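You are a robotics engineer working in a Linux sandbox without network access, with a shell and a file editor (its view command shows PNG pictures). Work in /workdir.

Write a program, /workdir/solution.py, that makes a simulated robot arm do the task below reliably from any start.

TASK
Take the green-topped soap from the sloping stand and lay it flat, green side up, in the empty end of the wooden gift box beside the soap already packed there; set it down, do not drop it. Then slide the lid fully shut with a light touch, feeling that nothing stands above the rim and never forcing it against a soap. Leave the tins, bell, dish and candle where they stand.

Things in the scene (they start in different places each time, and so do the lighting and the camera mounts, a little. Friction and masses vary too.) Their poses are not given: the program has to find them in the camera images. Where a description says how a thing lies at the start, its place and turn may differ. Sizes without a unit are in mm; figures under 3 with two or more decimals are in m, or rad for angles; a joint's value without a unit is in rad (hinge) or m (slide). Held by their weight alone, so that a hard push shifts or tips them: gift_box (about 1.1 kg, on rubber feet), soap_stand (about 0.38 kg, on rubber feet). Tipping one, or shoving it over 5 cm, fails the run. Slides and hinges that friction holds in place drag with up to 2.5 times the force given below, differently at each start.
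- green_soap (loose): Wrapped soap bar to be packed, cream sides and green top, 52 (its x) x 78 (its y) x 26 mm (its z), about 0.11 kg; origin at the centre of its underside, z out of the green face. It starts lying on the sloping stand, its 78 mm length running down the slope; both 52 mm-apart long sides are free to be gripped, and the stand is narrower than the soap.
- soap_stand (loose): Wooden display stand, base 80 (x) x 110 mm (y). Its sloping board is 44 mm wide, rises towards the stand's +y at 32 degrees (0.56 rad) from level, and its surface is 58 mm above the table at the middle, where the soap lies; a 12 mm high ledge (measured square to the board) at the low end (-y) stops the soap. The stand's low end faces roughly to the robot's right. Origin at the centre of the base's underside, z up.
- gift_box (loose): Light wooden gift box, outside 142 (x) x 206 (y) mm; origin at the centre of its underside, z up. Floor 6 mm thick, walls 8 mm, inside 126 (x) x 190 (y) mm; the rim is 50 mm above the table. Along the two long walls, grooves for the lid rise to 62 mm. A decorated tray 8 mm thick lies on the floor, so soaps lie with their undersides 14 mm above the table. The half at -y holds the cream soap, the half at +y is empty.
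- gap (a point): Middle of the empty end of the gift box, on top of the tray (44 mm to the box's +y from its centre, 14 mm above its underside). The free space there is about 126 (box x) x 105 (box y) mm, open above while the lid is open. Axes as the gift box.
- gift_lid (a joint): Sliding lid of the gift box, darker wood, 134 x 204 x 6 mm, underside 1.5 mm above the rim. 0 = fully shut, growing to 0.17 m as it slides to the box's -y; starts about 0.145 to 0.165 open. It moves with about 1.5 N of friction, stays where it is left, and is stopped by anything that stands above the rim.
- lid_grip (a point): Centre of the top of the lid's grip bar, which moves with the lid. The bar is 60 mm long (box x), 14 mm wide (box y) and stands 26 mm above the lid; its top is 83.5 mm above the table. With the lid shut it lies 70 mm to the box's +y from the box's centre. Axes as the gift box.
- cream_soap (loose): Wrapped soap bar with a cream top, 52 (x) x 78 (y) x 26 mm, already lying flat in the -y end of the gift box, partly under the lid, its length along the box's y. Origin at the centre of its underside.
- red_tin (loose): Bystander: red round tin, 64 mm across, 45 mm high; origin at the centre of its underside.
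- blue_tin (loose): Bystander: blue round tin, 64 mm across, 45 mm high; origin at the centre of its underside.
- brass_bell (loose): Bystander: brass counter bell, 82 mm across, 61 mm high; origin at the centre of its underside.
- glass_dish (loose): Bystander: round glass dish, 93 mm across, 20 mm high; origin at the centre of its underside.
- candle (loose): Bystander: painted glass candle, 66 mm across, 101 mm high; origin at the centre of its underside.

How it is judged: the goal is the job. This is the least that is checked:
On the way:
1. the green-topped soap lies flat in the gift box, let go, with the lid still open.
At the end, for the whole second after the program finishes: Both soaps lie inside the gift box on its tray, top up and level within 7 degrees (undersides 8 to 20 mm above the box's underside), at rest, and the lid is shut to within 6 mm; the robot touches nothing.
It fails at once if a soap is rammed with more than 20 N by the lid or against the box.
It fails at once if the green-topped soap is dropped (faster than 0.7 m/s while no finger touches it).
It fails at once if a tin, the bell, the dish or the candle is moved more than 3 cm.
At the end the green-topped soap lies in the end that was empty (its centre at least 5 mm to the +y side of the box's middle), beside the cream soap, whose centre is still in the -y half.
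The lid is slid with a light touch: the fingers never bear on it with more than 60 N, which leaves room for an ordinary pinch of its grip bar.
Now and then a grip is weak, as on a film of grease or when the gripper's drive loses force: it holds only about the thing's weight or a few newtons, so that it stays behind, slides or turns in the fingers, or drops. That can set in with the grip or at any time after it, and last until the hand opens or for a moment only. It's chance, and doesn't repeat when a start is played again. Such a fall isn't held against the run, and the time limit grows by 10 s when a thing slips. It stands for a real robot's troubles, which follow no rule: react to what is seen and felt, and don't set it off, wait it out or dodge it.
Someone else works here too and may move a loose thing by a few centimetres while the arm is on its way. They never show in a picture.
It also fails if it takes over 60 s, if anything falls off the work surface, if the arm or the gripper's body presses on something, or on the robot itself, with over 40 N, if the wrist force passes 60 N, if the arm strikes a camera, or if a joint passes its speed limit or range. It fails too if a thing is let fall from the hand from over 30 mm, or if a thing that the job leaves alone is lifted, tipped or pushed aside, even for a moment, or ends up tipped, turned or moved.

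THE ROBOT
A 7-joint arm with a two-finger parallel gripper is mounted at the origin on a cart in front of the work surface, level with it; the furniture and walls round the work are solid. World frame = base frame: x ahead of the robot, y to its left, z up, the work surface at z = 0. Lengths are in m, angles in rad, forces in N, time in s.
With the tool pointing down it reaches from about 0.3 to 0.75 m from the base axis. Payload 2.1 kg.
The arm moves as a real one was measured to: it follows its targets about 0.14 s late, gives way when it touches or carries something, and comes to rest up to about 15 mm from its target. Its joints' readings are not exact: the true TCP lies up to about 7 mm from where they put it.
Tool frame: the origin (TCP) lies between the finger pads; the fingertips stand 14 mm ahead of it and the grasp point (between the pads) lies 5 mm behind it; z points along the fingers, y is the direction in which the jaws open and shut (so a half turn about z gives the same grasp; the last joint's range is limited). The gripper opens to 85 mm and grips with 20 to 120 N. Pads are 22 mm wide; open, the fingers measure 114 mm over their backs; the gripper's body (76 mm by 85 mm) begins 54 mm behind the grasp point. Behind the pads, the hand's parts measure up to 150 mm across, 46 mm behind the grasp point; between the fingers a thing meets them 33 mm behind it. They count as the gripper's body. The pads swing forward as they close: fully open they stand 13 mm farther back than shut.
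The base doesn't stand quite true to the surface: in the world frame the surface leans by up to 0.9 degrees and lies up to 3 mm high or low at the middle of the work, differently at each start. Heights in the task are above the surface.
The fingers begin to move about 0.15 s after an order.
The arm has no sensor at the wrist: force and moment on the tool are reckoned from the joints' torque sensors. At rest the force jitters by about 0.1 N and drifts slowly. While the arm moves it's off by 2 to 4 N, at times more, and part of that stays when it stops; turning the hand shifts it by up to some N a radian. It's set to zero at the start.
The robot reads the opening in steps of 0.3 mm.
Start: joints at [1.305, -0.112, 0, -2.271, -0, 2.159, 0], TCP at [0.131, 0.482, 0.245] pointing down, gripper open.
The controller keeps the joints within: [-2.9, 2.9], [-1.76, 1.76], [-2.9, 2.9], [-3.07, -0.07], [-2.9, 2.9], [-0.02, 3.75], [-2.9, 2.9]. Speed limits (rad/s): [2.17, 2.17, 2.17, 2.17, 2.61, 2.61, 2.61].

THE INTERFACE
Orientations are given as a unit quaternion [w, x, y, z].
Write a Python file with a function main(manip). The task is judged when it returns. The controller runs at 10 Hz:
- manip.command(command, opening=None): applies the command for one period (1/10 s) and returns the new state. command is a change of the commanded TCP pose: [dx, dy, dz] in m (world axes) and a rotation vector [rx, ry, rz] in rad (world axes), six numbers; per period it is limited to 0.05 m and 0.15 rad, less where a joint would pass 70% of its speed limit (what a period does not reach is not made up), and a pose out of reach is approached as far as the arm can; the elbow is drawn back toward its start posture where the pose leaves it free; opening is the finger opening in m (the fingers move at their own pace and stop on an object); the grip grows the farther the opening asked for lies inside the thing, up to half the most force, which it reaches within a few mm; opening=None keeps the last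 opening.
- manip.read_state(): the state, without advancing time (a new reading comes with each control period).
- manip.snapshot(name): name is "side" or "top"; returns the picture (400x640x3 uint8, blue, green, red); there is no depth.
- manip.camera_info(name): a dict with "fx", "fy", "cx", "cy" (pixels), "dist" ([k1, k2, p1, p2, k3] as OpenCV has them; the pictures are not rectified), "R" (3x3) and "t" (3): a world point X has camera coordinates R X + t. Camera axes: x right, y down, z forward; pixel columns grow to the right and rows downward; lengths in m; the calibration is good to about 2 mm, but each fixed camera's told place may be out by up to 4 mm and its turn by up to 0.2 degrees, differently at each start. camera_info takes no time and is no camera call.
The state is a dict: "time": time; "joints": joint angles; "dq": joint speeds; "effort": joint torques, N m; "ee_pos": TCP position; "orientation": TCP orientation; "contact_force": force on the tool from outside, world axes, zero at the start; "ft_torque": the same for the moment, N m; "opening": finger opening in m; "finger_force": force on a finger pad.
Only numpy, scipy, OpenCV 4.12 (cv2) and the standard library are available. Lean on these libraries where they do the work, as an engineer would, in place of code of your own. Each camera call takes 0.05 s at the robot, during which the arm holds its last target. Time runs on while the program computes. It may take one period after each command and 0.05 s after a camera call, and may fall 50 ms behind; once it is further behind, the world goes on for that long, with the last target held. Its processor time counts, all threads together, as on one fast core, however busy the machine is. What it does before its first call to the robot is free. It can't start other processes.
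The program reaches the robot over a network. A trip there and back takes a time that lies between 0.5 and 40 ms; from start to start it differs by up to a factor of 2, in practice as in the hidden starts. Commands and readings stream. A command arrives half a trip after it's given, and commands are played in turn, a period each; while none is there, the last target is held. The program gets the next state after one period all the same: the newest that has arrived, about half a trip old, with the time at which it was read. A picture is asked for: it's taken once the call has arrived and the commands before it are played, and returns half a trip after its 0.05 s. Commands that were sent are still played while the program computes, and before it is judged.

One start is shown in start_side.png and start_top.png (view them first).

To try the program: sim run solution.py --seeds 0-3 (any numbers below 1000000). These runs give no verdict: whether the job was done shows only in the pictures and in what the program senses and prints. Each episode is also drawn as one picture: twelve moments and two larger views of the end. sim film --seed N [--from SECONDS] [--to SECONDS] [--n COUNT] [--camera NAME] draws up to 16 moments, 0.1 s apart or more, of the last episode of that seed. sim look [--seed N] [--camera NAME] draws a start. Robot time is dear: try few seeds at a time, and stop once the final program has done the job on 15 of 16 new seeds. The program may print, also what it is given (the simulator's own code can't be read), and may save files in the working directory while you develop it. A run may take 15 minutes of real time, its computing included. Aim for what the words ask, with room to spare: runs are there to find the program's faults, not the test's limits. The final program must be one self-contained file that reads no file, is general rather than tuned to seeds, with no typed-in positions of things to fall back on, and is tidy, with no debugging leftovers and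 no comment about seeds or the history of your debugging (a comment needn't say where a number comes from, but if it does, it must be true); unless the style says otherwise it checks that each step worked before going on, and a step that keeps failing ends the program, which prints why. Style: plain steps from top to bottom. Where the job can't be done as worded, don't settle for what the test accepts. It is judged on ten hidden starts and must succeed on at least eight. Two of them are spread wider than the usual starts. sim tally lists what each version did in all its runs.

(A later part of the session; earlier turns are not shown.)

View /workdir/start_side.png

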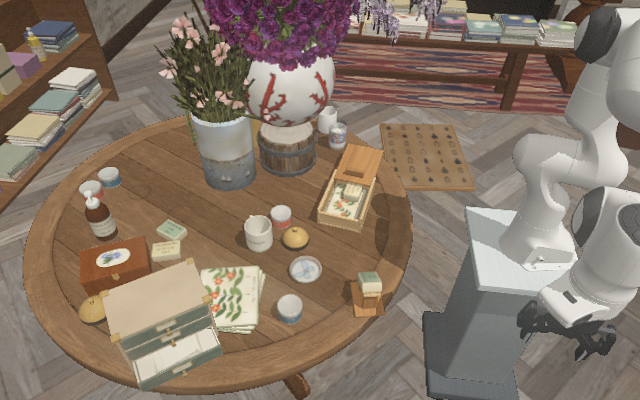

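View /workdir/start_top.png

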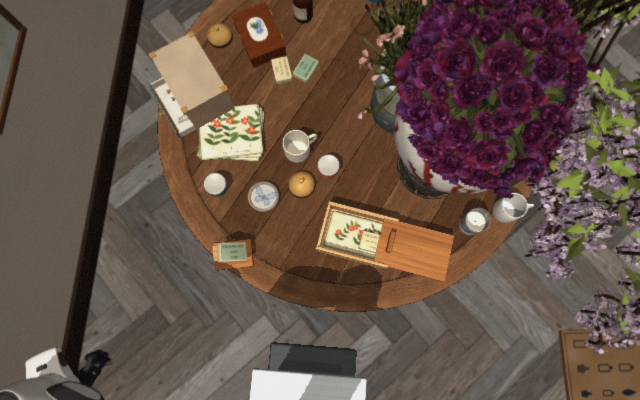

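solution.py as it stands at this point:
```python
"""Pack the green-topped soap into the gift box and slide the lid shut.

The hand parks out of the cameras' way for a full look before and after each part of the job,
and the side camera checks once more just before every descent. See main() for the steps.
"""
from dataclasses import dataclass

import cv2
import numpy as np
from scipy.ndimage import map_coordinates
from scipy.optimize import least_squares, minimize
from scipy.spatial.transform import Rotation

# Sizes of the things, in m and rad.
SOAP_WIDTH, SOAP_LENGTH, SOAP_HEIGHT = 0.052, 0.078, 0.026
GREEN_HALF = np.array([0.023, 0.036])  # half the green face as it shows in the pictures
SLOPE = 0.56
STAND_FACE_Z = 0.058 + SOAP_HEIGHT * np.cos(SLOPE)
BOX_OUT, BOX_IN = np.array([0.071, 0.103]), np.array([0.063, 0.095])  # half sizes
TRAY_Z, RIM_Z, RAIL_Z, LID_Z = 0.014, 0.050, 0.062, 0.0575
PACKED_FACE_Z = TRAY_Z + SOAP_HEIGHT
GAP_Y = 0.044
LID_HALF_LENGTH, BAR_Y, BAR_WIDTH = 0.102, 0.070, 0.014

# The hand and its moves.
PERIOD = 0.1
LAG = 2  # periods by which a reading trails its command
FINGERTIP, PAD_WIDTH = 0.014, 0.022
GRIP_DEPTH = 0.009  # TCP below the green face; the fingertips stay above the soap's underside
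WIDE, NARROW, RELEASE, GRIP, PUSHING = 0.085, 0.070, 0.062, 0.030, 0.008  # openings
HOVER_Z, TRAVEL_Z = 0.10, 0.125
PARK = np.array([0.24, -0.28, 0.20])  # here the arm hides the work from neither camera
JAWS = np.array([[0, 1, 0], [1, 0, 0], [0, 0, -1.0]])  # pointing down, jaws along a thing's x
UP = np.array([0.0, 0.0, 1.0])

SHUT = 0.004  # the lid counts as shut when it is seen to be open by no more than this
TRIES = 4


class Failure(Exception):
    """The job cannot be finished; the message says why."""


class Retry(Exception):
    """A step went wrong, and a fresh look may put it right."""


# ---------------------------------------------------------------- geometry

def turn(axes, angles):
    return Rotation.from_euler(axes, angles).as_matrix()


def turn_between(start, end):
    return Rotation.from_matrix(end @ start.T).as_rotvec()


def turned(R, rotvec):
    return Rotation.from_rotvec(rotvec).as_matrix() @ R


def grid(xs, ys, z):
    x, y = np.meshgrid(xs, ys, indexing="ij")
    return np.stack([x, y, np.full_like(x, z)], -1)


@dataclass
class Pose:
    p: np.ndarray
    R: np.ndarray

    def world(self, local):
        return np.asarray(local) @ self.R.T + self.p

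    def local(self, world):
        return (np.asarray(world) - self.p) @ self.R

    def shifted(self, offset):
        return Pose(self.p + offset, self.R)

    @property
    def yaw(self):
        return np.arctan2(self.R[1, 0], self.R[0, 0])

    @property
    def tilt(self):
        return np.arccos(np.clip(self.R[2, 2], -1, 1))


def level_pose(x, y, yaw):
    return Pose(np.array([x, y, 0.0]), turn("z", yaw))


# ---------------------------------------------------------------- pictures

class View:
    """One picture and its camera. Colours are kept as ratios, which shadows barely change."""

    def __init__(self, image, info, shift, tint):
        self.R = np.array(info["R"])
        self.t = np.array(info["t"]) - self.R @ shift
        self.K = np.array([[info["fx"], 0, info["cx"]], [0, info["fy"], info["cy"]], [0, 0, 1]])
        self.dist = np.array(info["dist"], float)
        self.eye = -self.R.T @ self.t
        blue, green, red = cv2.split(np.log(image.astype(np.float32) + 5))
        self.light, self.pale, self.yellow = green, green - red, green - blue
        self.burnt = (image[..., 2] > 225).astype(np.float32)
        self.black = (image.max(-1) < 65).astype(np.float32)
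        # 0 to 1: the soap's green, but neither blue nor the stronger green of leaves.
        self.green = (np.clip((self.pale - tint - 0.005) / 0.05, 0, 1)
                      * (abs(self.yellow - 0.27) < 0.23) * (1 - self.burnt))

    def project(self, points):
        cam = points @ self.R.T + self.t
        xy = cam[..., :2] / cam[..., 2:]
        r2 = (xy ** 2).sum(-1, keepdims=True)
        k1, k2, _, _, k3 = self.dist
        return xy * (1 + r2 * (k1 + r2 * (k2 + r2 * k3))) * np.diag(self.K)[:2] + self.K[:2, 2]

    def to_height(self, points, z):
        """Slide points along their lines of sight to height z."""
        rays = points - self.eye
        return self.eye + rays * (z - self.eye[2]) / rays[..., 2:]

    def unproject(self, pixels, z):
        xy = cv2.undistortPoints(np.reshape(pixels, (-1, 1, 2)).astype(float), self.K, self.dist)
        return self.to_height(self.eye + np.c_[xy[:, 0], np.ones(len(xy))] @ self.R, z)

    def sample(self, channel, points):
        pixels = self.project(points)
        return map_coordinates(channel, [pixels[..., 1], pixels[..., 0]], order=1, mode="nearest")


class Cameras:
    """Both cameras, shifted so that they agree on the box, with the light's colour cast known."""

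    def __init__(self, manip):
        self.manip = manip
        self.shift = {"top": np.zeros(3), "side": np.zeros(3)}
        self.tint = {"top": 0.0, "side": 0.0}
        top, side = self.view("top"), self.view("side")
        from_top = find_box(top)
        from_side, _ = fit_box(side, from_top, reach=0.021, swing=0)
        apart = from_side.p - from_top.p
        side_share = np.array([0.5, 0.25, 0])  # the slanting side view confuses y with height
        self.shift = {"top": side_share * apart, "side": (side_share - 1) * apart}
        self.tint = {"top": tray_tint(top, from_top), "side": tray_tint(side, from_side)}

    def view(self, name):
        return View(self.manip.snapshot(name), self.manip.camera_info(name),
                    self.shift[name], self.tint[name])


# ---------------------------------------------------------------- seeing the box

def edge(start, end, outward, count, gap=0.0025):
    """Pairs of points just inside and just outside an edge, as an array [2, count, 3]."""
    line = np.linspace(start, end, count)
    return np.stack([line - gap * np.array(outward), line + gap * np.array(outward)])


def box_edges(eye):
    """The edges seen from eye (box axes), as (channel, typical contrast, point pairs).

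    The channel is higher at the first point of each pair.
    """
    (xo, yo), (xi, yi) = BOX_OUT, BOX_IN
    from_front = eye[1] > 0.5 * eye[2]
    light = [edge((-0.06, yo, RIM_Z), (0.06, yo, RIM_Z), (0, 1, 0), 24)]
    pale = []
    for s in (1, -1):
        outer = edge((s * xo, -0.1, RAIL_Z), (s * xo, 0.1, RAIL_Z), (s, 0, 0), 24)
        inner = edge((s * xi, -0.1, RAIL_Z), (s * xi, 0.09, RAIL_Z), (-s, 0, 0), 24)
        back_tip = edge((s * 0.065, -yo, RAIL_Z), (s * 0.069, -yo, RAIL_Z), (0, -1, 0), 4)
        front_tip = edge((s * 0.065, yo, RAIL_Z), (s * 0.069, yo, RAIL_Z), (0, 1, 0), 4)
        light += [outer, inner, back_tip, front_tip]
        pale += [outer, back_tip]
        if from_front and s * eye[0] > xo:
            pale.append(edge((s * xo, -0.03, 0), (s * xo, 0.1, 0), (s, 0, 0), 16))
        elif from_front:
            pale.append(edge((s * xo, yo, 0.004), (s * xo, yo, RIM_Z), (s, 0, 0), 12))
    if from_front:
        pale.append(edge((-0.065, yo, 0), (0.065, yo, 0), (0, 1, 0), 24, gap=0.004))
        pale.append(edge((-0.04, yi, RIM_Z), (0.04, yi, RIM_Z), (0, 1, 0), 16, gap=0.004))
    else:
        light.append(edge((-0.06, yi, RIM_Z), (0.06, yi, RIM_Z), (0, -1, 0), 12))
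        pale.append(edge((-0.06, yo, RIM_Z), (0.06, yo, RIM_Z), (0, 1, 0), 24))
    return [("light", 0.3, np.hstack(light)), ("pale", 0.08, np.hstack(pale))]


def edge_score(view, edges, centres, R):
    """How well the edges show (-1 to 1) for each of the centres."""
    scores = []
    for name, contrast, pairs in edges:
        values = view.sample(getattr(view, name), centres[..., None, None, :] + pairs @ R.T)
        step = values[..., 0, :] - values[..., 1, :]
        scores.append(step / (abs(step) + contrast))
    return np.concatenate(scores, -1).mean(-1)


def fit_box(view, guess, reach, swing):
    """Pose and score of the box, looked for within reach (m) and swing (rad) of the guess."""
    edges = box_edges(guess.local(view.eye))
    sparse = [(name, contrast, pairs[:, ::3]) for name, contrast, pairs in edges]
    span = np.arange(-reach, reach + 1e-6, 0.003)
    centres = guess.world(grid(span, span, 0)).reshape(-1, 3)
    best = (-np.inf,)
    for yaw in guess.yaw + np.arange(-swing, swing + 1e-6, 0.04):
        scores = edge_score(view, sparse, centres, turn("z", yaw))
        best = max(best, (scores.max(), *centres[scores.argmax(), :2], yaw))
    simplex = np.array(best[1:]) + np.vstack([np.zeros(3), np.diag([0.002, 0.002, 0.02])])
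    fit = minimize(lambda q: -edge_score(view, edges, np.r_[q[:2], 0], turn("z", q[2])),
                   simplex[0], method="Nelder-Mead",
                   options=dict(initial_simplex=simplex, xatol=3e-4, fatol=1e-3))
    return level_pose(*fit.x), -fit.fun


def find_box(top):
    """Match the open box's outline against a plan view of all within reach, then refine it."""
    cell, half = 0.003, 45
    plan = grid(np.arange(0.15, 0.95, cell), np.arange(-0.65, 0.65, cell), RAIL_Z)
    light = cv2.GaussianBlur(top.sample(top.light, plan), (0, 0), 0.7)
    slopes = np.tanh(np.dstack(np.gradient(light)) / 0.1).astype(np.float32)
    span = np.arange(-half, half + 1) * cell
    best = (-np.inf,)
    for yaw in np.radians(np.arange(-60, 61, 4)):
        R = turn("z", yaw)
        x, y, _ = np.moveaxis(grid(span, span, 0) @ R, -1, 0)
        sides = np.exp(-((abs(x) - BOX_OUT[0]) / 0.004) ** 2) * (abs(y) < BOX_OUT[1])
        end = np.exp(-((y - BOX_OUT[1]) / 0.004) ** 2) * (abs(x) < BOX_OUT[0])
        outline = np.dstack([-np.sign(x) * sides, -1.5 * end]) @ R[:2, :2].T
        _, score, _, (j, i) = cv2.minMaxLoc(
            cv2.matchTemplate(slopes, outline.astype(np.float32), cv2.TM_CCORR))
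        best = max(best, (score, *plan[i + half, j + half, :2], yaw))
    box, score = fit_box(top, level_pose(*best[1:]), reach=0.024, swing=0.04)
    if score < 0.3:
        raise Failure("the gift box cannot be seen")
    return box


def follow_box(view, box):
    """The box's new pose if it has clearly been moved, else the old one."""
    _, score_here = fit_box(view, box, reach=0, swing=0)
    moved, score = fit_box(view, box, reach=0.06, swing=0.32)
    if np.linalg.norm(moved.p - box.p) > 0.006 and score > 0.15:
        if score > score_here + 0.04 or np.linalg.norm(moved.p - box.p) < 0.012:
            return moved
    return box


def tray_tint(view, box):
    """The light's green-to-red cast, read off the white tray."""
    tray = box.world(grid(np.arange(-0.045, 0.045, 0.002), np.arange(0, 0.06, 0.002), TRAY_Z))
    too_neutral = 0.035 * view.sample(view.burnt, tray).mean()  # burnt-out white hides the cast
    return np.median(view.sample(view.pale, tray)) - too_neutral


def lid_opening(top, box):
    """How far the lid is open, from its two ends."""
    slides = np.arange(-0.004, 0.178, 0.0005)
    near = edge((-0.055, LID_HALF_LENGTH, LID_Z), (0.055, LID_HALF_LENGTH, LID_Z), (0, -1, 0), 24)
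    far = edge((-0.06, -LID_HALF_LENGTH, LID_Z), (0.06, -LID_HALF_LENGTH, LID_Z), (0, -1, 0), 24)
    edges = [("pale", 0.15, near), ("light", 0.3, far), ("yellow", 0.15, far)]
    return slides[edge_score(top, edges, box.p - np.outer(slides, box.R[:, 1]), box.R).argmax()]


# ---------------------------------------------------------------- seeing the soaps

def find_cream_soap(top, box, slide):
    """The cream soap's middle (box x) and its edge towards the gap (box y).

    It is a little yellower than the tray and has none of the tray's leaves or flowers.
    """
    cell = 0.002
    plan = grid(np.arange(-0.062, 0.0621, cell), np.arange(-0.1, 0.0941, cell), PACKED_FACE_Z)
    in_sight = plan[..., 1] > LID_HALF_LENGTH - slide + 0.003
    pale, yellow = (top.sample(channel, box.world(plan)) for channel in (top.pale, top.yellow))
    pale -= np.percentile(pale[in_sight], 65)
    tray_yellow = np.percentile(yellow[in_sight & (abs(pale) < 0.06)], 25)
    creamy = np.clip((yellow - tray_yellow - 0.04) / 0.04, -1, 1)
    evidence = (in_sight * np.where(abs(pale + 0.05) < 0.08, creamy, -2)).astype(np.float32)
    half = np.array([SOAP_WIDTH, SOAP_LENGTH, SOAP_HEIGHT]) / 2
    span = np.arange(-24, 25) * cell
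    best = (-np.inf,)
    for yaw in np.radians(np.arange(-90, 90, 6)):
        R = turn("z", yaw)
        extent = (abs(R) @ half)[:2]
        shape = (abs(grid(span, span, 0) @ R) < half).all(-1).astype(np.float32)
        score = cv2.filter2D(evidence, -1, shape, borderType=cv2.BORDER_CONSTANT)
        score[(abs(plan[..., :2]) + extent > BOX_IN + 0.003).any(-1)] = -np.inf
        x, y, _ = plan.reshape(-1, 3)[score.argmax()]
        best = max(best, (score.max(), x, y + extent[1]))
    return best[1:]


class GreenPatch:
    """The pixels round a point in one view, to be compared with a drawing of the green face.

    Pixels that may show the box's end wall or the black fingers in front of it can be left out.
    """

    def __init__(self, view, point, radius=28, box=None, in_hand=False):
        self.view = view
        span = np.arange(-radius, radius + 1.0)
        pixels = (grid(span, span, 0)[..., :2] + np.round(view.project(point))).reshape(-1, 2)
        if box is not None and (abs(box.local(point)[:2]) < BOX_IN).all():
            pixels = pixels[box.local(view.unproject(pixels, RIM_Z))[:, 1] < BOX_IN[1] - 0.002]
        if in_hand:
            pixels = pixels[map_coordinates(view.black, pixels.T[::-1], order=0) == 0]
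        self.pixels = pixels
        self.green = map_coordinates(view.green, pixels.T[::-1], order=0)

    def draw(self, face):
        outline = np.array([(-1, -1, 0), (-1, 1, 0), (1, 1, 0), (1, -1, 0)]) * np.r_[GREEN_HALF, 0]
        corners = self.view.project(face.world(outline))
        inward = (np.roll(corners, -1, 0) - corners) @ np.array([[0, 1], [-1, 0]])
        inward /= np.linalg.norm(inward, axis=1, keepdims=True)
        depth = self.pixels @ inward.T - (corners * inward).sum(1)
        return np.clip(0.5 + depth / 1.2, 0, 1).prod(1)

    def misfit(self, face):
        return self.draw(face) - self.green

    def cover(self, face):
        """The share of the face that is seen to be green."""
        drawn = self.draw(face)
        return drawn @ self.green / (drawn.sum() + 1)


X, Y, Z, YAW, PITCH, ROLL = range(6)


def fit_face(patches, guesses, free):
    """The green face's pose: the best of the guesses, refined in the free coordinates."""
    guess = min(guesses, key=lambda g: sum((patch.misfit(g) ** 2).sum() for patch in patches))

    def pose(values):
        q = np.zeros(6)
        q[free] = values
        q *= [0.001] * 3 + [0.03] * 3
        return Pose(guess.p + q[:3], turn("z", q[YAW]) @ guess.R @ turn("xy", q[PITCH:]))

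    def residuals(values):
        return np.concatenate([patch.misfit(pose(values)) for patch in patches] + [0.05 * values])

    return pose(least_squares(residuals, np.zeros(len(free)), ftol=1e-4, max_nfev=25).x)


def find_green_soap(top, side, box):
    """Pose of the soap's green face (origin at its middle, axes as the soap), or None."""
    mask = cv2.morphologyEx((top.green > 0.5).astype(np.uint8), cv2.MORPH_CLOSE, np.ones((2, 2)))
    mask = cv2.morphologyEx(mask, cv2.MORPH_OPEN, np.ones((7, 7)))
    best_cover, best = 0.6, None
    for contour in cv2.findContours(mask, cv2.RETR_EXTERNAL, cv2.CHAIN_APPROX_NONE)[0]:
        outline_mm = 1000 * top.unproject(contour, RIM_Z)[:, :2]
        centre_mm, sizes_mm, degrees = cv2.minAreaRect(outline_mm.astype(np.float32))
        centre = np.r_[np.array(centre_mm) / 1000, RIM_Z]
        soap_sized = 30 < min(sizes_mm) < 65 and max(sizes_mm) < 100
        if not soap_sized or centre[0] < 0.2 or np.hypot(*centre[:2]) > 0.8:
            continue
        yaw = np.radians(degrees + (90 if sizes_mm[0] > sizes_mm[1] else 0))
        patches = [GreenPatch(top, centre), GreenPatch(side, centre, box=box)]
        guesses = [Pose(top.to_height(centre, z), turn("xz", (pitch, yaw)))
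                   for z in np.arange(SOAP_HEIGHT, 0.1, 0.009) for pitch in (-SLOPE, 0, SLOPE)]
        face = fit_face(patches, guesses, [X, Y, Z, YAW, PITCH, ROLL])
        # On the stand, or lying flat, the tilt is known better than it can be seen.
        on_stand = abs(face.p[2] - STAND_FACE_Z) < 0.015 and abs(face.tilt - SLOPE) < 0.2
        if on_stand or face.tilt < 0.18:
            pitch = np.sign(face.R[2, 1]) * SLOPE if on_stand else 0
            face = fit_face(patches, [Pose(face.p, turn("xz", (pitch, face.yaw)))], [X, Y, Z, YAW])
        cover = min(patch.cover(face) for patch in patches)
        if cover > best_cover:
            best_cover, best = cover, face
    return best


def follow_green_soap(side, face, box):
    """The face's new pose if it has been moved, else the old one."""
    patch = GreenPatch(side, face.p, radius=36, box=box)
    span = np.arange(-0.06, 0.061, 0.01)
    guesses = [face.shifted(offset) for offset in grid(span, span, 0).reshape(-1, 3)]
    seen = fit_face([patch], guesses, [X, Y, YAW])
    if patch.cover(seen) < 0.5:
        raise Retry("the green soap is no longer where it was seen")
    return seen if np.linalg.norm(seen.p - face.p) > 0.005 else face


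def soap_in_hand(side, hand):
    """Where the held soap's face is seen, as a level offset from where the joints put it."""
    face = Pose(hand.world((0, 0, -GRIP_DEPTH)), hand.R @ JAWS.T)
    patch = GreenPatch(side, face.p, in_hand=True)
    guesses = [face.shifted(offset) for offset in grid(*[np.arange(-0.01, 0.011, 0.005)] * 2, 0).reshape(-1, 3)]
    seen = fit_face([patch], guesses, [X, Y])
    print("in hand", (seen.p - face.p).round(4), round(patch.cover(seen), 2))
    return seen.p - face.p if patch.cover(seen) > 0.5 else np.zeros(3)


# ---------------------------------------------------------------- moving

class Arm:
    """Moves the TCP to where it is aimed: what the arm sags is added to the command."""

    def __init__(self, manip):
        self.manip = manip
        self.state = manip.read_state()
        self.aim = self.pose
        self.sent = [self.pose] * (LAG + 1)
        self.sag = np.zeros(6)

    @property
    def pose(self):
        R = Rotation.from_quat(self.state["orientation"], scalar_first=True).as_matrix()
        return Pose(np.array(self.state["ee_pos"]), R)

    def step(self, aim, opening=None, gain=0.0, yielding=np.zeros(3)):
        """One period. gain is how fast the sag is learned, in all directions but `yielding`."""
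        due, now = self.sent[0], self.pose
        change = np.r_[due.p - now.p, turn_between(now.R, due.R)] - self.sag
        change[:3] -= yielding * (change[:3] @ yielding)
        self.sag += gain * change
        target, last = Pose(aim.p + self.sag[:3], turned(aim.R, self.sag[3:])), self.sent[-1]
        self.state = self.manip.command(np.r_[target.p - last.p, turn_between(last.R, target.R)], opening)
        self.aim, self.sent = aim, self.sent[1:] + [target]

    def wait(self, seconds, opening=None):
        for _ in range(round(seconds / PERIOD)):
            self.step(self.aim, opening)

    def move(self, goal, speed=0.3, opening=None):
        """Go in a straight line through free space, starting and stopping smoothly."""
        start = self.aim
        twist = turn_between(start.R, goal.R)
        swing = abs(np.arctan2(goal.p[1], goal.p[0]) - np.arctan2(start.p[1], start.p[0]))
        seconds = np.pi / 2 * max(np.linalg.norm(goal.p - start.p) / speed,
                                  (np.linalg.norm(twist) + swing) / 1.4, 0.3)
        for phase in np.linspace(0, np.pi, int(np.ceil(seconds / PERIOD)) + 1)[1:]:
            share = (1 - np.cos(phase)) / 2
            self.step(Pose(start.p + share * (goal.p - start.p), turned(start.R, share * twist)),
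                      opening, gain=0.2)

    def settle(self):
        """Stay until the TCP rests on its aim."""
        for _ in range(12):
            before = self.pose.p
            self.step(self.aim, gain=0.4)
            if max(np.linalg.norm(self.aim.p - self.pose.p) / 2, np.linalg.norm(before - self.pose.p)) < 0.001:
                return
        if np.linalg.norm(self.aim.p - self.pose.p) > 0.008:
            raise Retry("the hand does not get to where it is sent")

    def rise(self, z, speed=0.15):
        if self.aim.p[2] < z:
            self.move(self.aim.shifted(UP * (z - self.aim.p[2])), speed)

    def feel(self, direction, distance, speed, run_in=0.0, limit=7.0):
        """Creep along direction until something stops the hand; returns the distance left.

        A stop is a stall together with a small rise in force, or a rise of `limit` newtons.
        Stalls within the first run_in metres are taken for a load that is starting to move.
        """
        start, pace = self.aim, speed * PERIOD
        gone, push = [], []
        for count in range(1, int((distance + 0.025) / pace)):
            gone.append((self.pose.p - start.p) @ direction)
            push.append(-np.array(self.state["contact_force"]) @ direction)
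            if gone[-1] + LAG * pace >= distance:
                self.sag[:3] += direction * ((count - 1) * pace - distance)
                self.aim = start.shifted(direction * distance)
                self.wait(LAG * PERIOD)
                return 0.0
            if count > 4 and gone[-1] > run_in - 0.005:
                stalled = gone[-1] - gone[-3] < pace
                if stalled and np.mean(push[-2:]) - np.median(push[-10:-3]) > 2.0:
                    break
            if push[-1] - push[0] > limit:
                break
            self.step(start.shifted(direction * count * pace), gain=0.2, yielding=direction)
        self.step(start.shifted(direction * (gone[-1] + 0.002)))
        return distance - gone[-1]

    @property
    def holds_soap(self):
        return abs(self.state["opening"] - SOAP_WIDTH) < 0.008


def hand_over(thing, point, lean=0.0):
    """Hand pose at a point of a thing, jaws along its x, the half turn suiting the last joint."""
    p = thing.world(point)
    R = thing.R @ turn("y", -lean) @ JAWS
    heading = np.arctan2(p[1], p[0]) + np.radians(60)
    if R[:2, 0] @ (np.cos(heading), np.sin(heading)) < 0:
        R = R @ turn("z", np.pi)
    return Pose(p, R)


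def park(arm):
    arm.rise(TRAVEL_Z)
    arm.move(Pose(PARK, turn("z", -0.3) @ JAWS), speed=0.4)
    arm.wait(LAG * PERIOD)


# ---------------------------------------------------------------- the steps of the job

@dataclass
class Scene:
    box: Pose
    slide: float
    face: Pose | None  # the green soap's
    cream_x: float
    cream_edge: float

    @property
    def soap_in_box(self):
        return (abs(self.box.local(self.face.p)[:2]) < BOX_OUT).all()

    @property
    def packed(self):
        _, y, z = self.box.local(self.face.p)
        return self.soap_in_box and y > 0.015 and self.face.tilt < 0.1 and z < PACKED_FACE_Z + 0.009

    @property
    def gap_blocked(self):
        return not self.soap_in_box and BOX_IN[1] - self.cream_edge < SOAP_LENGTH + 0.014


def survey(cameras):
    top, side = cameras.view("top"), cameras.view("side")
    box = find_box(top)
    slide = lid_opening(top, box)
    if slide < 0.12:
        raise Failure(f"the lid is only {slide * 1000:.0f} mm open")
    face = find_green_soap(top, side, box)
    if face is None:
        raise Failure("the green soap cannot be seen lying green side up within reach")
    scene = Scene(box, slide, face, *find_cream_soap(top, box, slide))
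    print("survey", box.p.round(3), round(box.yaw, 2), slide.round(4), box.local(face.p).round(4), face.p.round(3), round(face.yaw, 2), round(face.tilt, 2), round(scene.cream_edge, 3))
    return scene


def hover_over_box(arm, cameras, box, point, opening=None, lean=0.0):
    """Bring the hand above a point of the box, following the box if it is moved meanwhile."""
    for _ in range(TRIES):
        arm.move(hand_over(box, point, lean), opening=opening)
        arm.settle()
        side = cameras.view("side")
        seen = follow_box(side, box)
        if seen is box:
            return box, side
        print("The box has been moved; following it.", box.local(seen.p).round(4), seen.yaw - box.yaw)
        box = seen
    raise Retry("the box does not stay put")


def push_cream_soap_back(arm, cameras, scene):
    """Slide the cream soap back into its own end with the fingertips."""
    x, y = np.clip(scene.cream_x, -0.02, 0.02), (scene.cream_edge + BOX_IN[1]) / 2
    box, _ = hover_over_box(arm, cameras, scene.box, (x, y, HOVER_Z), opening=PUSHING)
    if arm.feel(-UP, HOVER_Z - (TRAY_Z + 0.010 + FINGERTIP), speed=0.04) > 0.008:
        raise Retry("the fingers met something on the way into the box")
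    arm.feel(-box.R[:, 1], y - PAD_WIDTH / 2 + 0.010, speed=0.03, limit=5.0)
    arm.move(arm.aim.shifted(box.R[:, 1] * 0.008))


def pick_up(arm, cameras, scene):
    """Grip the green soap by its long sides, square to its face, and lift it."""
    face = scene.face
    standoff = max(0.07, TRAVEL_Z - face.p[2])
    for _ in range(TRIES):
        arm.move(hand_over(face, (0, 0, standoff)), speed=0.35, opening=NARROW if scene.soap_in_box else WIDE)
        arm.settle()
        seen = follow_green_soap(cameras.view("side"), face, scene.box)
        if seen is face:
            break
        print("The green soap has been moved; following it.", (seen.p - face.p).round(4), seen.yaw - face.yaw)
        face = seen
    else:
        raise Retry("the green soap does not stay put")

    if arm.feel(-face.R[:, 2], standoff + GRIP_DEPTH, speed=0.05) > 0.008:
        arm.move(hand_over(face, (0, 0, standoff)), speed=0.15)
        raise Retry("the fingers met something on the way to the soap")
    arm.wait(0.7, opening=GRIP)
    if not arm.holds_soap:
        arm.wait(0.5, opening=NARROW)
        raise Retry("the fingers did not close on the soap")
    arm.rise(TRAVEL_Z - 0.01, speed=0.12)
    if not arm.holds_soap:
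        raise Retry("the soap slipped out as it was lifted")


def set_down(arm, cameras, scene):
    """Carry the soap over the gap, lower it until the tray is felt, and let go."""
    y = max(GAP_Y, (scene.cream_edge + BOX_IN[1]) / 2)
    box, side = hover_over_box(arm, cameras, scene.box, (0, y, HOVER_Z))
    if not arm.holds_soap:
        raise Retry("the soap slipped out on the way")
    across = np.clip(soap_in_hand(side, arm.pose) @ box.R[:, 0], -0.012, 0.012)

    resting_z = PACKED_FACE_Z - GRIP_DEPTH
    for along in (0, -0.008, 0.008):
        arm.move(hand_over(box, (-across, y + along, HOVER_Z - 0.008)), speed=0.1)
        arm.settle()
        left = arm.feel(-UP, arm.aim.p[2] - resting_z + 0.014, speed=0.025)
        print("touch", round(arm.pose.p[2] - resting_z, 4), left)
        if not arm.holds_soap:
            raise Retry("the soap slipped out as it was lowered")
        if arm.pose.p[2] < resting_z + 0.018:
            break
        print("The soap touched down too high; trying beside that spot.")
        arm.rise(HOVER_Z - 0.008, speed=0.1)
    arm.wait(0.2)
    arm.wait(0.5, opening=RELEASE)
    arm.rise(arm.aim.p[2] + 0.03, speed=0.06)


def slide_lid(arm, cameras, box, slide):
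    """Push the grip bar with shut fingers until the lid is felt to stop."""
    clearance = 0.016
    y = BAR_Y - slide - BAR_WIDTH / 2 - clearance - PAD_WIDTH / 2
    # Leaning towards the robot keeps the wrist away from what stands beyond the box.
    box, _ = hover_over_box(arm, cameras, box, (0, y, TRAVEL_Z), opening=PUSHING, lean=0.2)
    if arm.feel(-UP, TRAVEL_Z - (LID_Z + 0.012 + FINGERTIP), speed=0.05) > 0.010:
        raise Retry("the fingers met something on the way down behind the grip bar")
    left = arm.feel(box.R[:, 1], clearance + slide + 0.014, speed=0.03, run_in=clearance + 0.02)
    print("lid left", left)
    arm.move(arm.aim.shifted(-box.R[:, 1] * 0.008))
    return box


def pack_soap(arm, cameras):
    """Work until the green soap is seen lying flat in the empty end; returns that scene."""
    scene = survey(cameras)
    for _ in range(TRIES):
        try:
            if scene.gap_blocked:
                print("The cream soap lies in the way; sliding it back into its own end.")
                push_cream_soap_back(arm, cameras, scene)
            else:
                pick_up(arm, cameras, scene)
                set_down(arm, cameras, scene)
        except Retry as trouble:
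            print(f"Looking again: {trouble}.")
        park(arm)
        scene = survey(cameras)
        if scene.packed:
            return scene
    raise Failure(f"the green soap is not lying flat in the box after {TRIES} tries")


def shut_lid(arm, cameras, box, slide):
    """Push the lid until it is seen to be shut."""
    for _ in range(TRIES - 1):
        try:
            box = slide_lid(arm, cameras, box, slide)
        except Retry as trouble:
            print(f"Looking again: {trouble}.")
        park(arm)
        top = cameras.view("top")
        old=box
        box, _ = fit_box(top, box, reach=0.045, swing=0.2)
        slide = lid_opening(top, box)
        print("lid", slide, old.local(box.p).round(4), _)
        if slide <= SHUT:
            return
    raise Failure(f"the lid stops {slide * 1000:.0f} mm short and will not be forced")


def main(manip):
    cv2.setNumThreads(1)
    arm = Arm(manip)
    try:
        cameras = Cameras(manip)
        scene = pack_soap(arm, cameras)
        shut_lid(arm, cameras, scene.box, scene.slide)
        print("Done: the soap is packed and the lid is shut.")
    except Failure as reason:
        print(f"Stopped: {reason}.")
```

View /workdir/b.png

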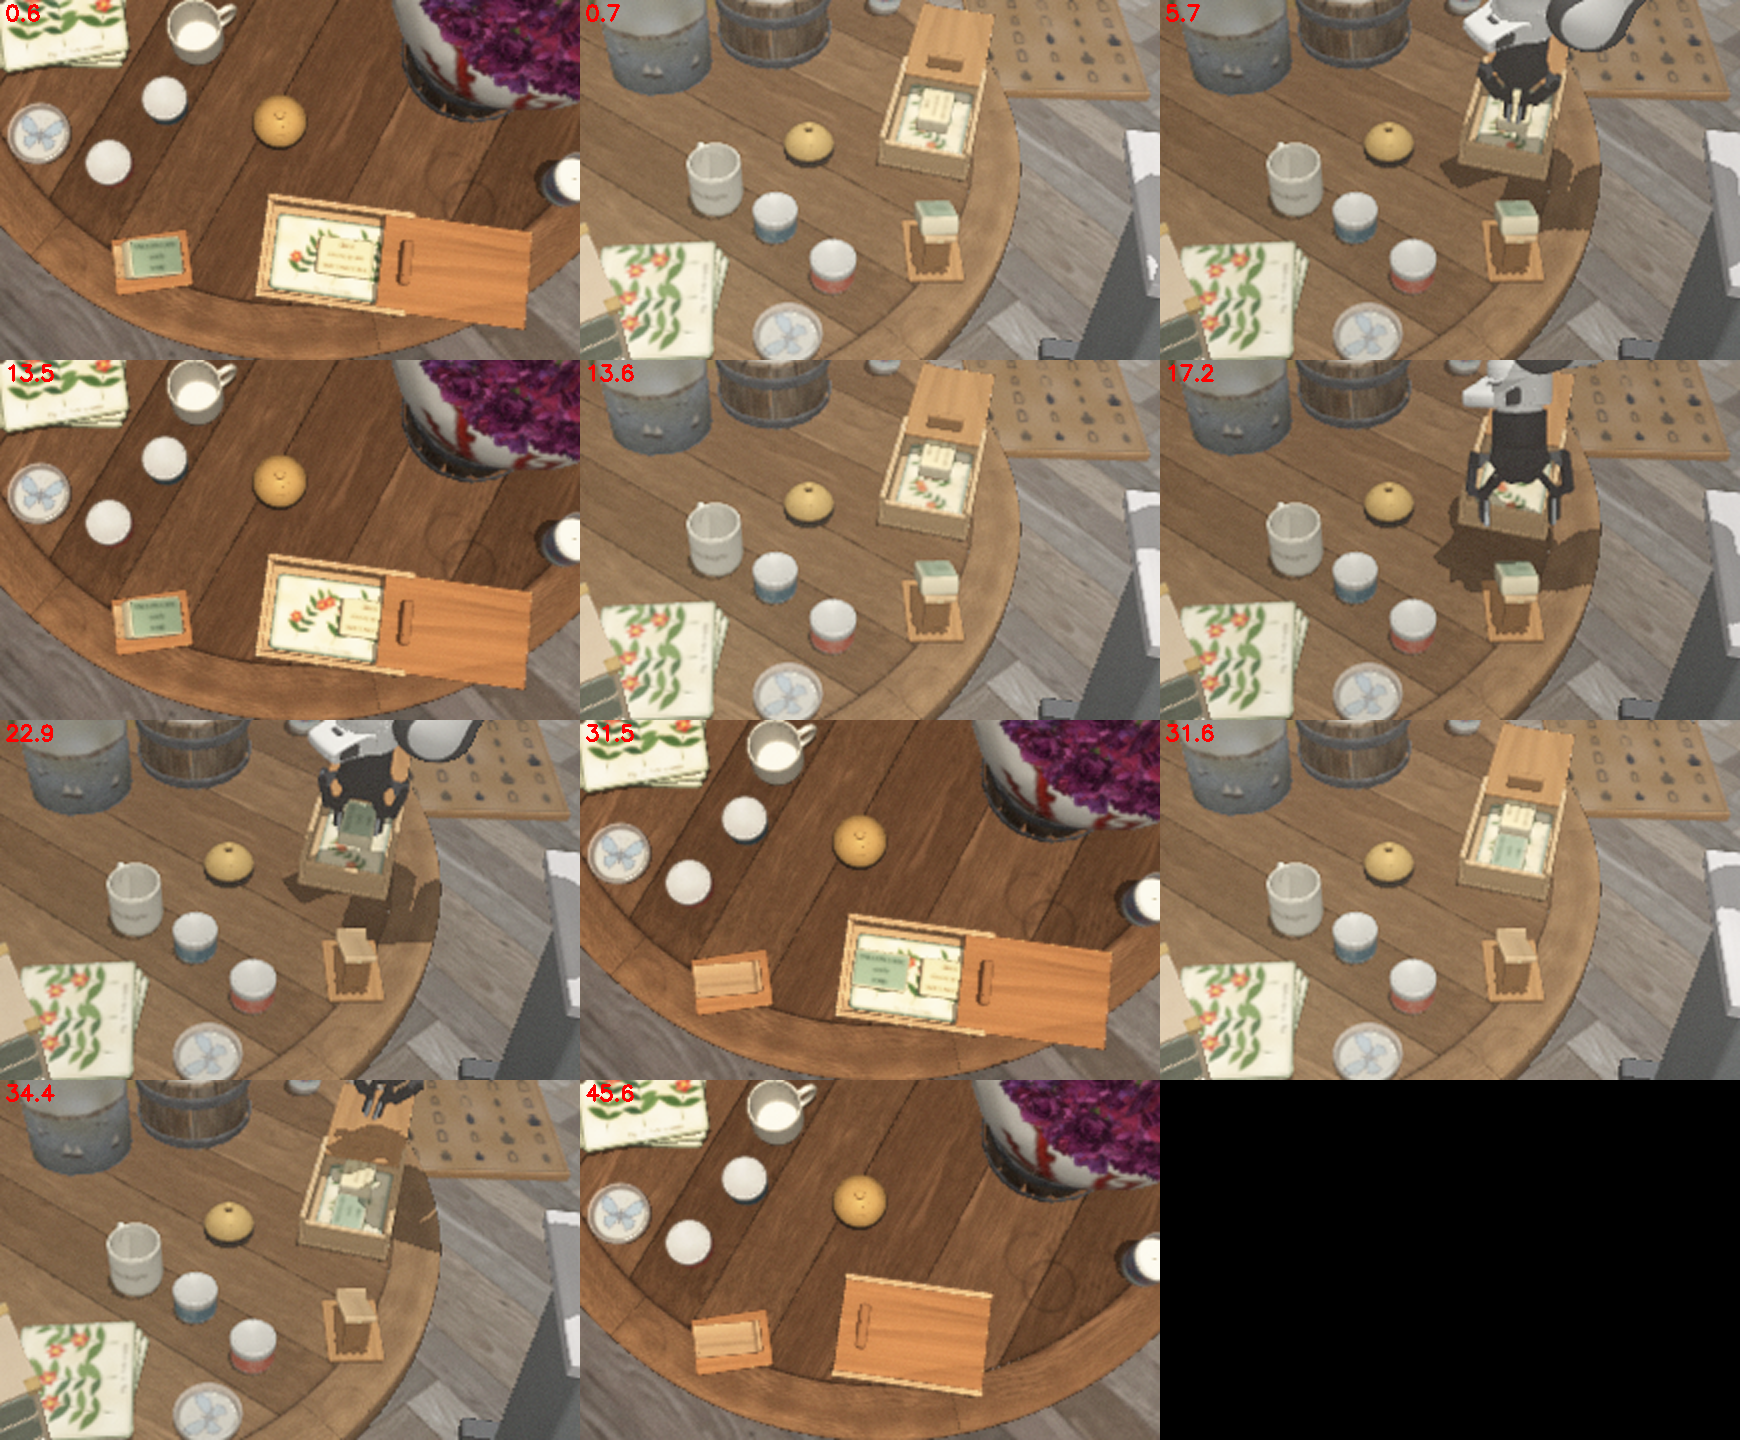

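```bash
cd /workdir; cat > lidshow.py <<'E'
import sys,pickle
from solution import *
ims=[]
for k in sys.argv[1:]:
    d=pickle.load(open(f'data/r_{k}.pkl','rb')); tops=[im for n,im,_ in d['pics'] if n=='top']; Z0=np.zeros(3)
    b0=find_box(View(tops[0],d['info']['top'],Z0,0)); T=View(tops[-1],d['info']['top'],Z0,0)
    b,s=fit_box(T,b0,.045,.2); print(k,b0.local(b.p).round(4),lid_opening(T,b))
    p=T.project(b.world(grid(np.arange(.085,-.085,-.0003),np.arange(.125,-.125,-.0003),.06))).astype(np.float32)
    a=cv2.remap(tops[-1],p[...,0],p[...,1],cv2.INTER_CUBIC)
    for y in(103,-103): a[::6,int((125-y)/.3)]=(255,0,0)
    ims.append(a)
    dq=np.array([l['dq'] for l in d['log']]); print(abs(dq).max(0).round(2))
if len(ims)%2: ims.append(a*0)
cv2.imwrite('a.png',np.vstack([np.hstack(ims[i:i+2]) for i in range(0,len(ims),2)]))
E
python3 lidshow.py 569310152 97070937 9332605 932879871
```

View /workdir/a.png

```text
569310152 [-0.0002  0.0013  0.    ] -0.002
[1.09 0.89 1.35 0.58 1.8  0.6  1.74]
97070937 [-0.0008  0.0032  0.    ] 0.003
[0.76 0.93 0.83 0.84 0.88 0.74 1.83]
9332605 [-0.0002  0.0022  0.    ] -0.0005
[0.64 0.78 0.75 0.62 1.38 0.59 1.79]
932879871 [-0.0006  0.0028  0.    ] -0.0005
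[0.59 0.83 0.41 0.45 0.96 0.71 0.83]
```

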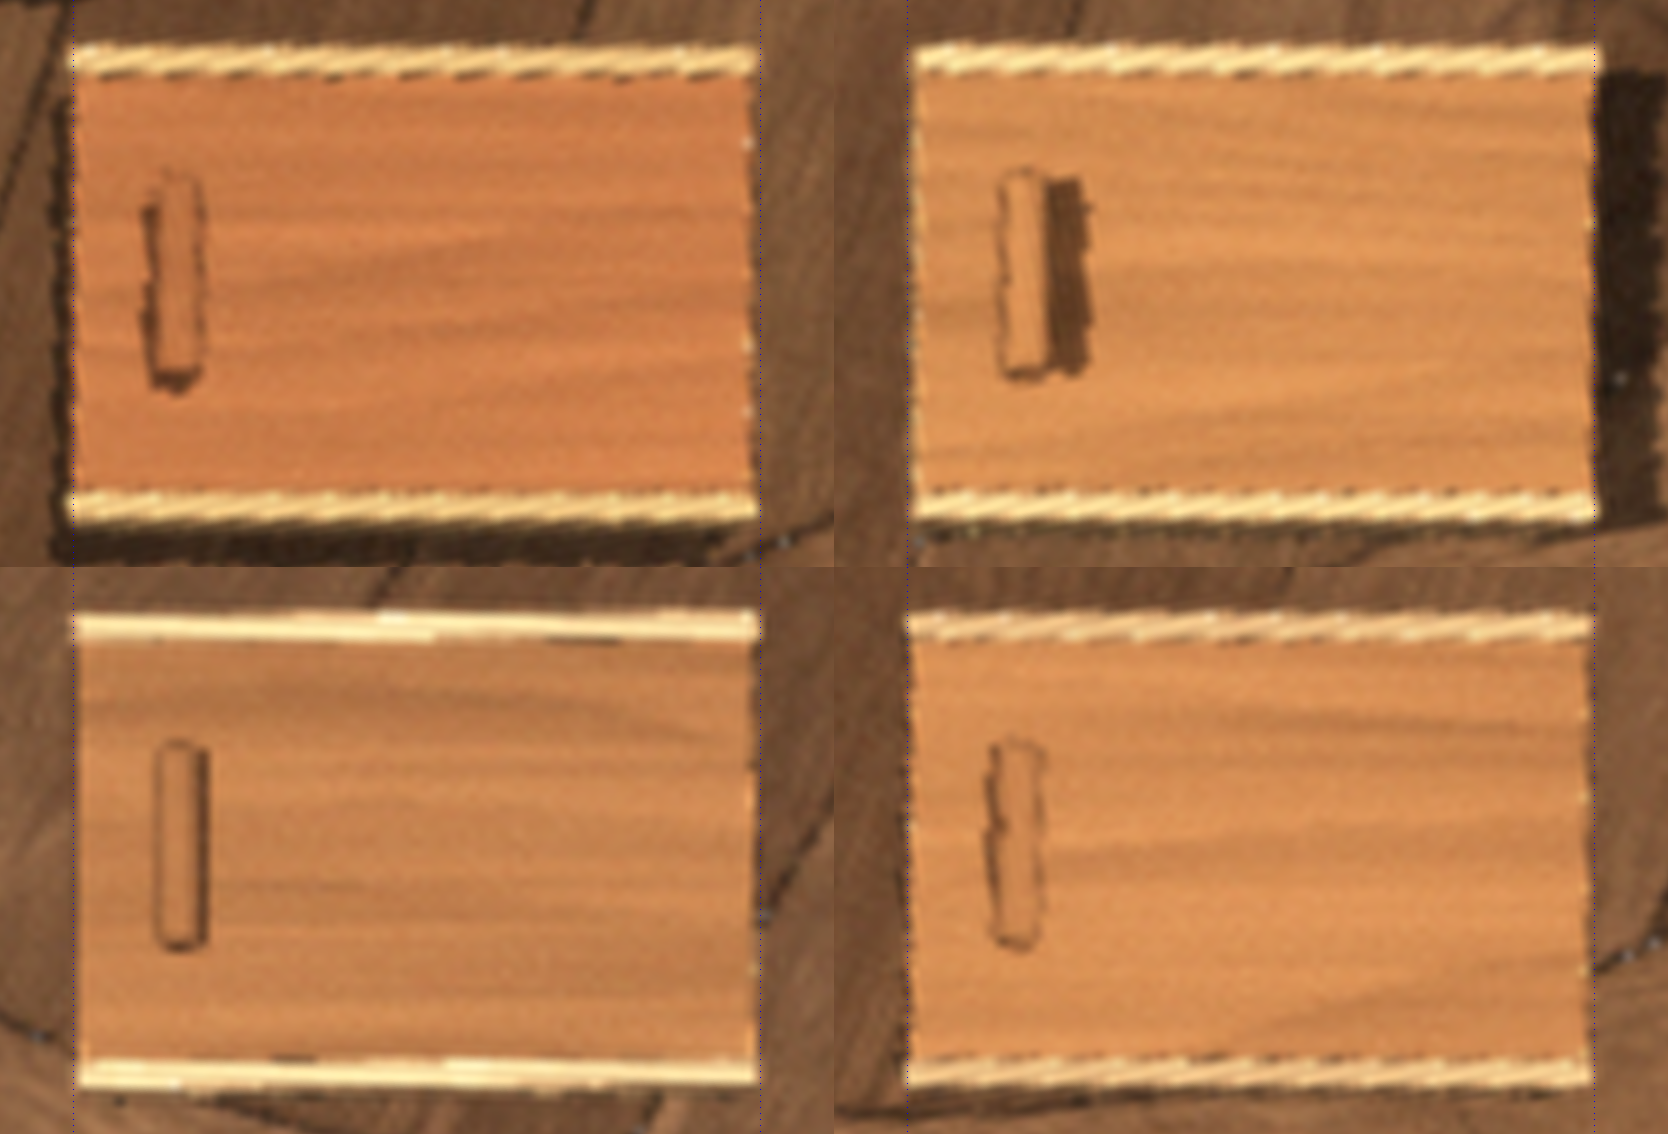

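```bash
cd /workdir; python3 - <<'E'
s=open('solution.py').read()
def rep(a,b):
    global s
    assert s.count(a)==1,a
    s=s.replace(a,b)
a=s.index("def lid_opening");b=s.index("# ---------------------------------------------------------------- seeing the soaps")
s=s[:a]+'''def lid_opening(top, box):
    """How far the lid is open: its two ends measured against the ends of the rails."""
    def slid_by(edges, low, high):
        slides = np.arange(low, high, 0.0005)
        return slides[edge_score(top, edges, box.p - np.outer(slides, box.R[:, 1]), box.R).argmax()]

    near = edge((-0.055, LID_HALF_LENGTH, LID_Z), (0.055, LID_HALF_LENGTH, LID_Z), (0, -1, 0), 24)
    far = edge((-0.06, -LID_HALF_LENGTH, LID_Z), (0.06, -LID_HALF_LENGTH, LID_Z), (0, -1, 0), 24)
    tips = np.hstack([rail_tip(side, end) for side in (1, -1) for end in (1, -1)])
    lid = slid_by([("pale", 0.15, near), ("light", 0.3, far), ("yellow", 0.15, far)], -0.006, 0.178)
    return lid - slid_by([("light", 0.3, tips)], -0.005, 0.005)


'''+s[b:]
rep('''def box_edges(eye):''','''def rail_tip(side, end):
    """The end (+1 or -1 in y) of one of the two rails (+1 or -1 in x) that guide the lid."""
    y = end * BOX_OUT[1]
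    return edge((side * 0.066, y, RAIL_Z), (side * 0.069, y, RAIL_Z), (0, end, 0), 4)


def box_edges(eye):''')
rep('''        back_tip = edge((s * 0.065, -yo, RAIL_Z), (s * 0.069, -yo, RAIL_Z), (0, -1, 0), 4)
        front_tip = edge((s * 0.065, yo, RAIL_Z), (s * 0.069, yo, RAIL_Z), (0, 1, 0), 4)
        light += [outer, inner, back_tip, front_tip]
        pale += [outer, back_tip]
''','''        light += [outer, inner, rail_tip(s, 1), rail_tip(s, -1)]
        pale += [outer, rail_tip(s, -1)]
''')
rep("(np.linalg.norm(twist) + swing) / 1.4","(np.linalg.norm(twist) + 1.5 * swing) / 1.4")
rep("y - PAD_WIDTH / 2 + 0.010, speed","y - PAD_WIDTH / 2 + 0.016, speed")
open('solution.py','w').write(s)
E
python3 lidshow.py 569310152 97070937 9332605 932879871 | grep -v '^\['; cat solution.py rec.txt > trial.py; sim run trial.py --seeds 4-11
```

```text
569310152 [-0.0002  0.0012  0.    ] 6.071532165918825e-18
97070937 [-0.0008  0.0032  0.    ] 0.0015000000000000135
9332605 [-0.0002  0.0022  0.    ] -0.0004999999999999909
932879871 [-0.0006  0.0028  0.    ] 0.0005000000000000083
seed 4: ran (34.87 s, 2.52 s of it while the program computed)
  peaks (forces smoothed over 0.04 s; joint_speed as a share of its limit): {'wrist_N': 6.9, 'joint_speed': 0.64}
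  printed:
    survey [ 0.441 -0.089  0.   ] -0.21 0.153 [0.0035 0.3288 0.0775] [0.514 0.232 0.077] 0.55 0.56 -0.01
    in hand [-0.0057  0.0053  0.    ] 0.93
    touch 0.0018 0.015710312194126788
    survey [ 0.441 -0.089  0.   ] -0.21 0.1535 [0.002  0.045  0.0402] [ 0.453 -0.046  0.04 ] 2.94 0.0 -0.01
    lid left 0.0
    lid 8.673617379884035e-18 [-0.0026  0.012   0.    ] 0.5798324942588806
    Done: the soap is packed and the lid is shut.
    log 94019010
seed 5: ran (34.78 s, 2.05 s of it while the program computed)
  peaks (forces smoothed over 0.04 s; joint_speed as a share of its limit): {'wrist_N': 7.05, 'joint_speed': 0.69}
  printed:
    survey [ 0.541 -0.099  0.   ] -0.11 0.153 [-0.0326  0.3616  0.083 ] [0.548 0.264 0.083] -3.09 0.56 -0.006
    in hand [-0.0058  0.0067  0.    ] 0.95
    touch 0.0044 0.018091985294411535
    survey [ 0.541 -0.099  0.   ] -0.11 0.152 [0.0031 0.0474 0.0405] [ 0.549 -0.052  0.041] 3.03 0.0 -0.006
    lid left 0.010928649813767122
    lid -0.0004999999999999909 [-0.0004  0.0028  0.    ] 0.5730826258659363
    Done: the soap is packed and the lid is shut.
    log 331721851
seed 6: ran (34.57 s, 1.86 s of it while the program computed)
  peaks (forces smoothed over 0.04 s; joint_speed as a share of its limit): {'wrist_N': 7.48, 'joint_speed': 0.7}
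  printed:
    survey [ 0.561 -0.008  0.   ] -0.06 0.146 [-0.0322  0.266   0.0811] [0.545 0.26  0.081] 2.99 0.56 -0.012
    in hand [-0.0028  0.0028  0.    ] 0.96
    touch 0.0008 0.014820354707957596
    survey [ 0.561 -0.008  0.   ] -0.06 0.146 [0.001  0.0458 0.0417] [0.564 0.038 0.042] -0.06 0.0 -0.012
    lid left 0.010546096110107261
    lid 8.673617379884035e-18 [-0.0001 -0.0008  0.    ] 0.5332708358764648
    Done: the soap is packed and the lid is shut.
    log 812966201
seed 7: ran (34.79 s, 2.24 s of it while the program computed)
  peaks (forces smoothed over 0.04 s; joint_speed as a share of its limit): {'wrist_N': 7.69, 'joint_speed': 0.57}
  printed:
    survey [ 0.535 -0.114  0.   ] -0.14 0.1485 [-0.0889  0.2405  0.0817] [0.481 0.137 0.082] 0.6 0.56 -0.01
    in hand [-0.0031 -0.0047  0.    ] 0.96
    touch -0.0023 0.011737546663547593
    survey [ 0.535 -0.114  0.   ] -0.14 0.149 [-0.0014  0.0421  0.0409] [ 0.54  -0.072  0.041] 3.0 0.0 -0.01
    lid left 0.012828550234676661
    lid -0.00049999999999999 [-0.0002 -0.0001  0.    ] 0.5130072236061096
    Done: the soap is packed and the lid is shut.
    log 648567167
seed 8: stopped at 60.00 s: out of time (60.0 s, 3.26 s of it while the program computed)
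  peaks (forces smoothed over 0.04 s; joint_speed as a share of its limit): {'wrist_N': 17.37, 'joint_speed': 0.67}
  printed:
    survey [ 0.486 -0.078  0.   ] 0.15 0.149 [0.0315 0.3325 0.0765] [0.469 0.256 0.076] 3.12 0.56 -0.006
    in hand [-0.0082  0.0042  0.    ] 0.82
    touch 0.0 0.013794782053151544
    survey [ 0.486 -0.078  0.   ] 0.15 0.1485 [0.0028 0.0482 0.0399] [ 0.482 -0.029  0.04 ] 0.12 0.19 -0.006
    in hand [-0.009   0.0096  0.    ] 0.77
    touch 0.0142 0.028295502837414492
    survey [ 0.486 -0.078  0.   ] 0.15 0.1485 [0.004  0.0457 0.0406] [ 0.484 -0.032  0.041] -3.0 0.21 -0.006
    in hand [-0.0096  0.0113  0.    ] 0.78
    touch 0.0167 0.030443117455474802
    survey [ 0.486 -0.078  0.   ] 0.15 0.149 [0.0037 0.0453 0.041 ] [ 0.483 -0.032  0.041] -3.01 0.2 -0.006
    log 205888477
seed 9: ran (35.53 s, 2.14 s of it while the program computed)
  peaks (forces smoothed over 0.04 s; joint_speed as a share of its limit): {'wrist_N': 8.79, 'joint_speed': 0.7}
  printed:
    survey [ 0.465 -0.18   0.   ] 0.14 0.1445 [0.1447 0.4207 0.0796] [0.55  0.257 0.08 ] 2.74 0.56 -0.002
    in hand [-0.0016  0.0013  0.    ] 0.97
    touch -0.0017 0.012340879717846712
    survey [ 0.465 -0.18   0.   ] 0.14 0.1445 [0.0018 0.0483 0.0414] [ 0.46  -0.132  0.041] 0.14 0.0 -0.002
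    lid left 0.013965486952112666
    lid 1.0408340855860843e-17 [-0.0007  0.0055  0.    ] 0.5400335788726807
    Done: the soap is packed and the lid is shut.
    log 81475169
seed 10: ran (47.81 s, 3.02 s of it while the program computed)
  peaks (forces smoothed over 0.04 s; joint_speed as a share of its limit): {'wrist_N': 7.74, 'joint_speed': 0.46}
  printed:
    survey [ 0.512 -0.203  0.   ] -0.18 0.1555 [-0.0501  0.4098  0.0842] [0.534 0.21  0.084] 0.14 0.56 0.022
    The cream soap lies in the way; sliding it back into its own end.
    survey [ 0.511 -0.203  0.   ] -0.18 0.1555 [-0.0502  0.4098  0.0842] [0.534 0.21  0.084] 0.14 0.56 -0.014
    in hand [-0.0038  0.0005  0.    ] 0.95
    touch -0.0011 0.012820502327628602
    survey [ 0.512 -0.203  0.   ] -0.18 0.1555 [-0.0015  0.0453  0.042 ] [ 0.518 -0.158  0.042] 2.97 0.0 -0.014
    lid left 0.010579839449521039
    lid 0.0005000000000000126 [-0.0022  0.0089  0.    ] 0.5265924334526062
    Done: the soap is packed and the lid is shut.
    log 336036047
seed 11: ran (34.45 s, 1.78 s of it while the program computed)
  peaks (forces smoothed over 0.04 s; joint_speed as a share of its limit): {'wrist_N': 7.35, 'joint_speed': 0.65}
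  printed:
    survey [ 0.573 -0.133  0.   ] -0.23 0.1585 [-0.0473  0.2115  0.0782] [0.576 0.084 0.078] 0.19 0.56 -0.01
    in hand [-0.004   0.0025  0.    ] 0.91
    touch 0.0014 0.015193251919216888
    survey [ 0.573 -0.133  0.   ] -0.24 0.1585 [0.0021 0.0422 0.04  ] [ 0.584 -0.092  0.04 ] 2.91 0.0 -0.011
    lid left 0.010341199268394996
    lid 0.0005000000000000126 [0.0003 0.0014 0.    ] 0.5698782205581665
    Done: the soap is packed and the lid is shut.
    log 628111199
seed 4 drawn, picture: /workdir/pics/film_25_4.png
seed 5 drawn, picture: /workdir/pics/film_25_5.png
seed 6 drawn, picture: /workdir/pics/film_25_6.png
seed 7 drawn, picture: /workdir/pics/film_25_7.png
seed 8 drawn, picture: /workdir/pics/film_25_8.png
seed 9 drawn, picture: /workdir/pics/film_25_9.png
seed 10 drawn, picture: /workdir/pics/film_25_10.png
seed 11 drawn, picture: /workdir/pics/film_25_11.png
8 run
```

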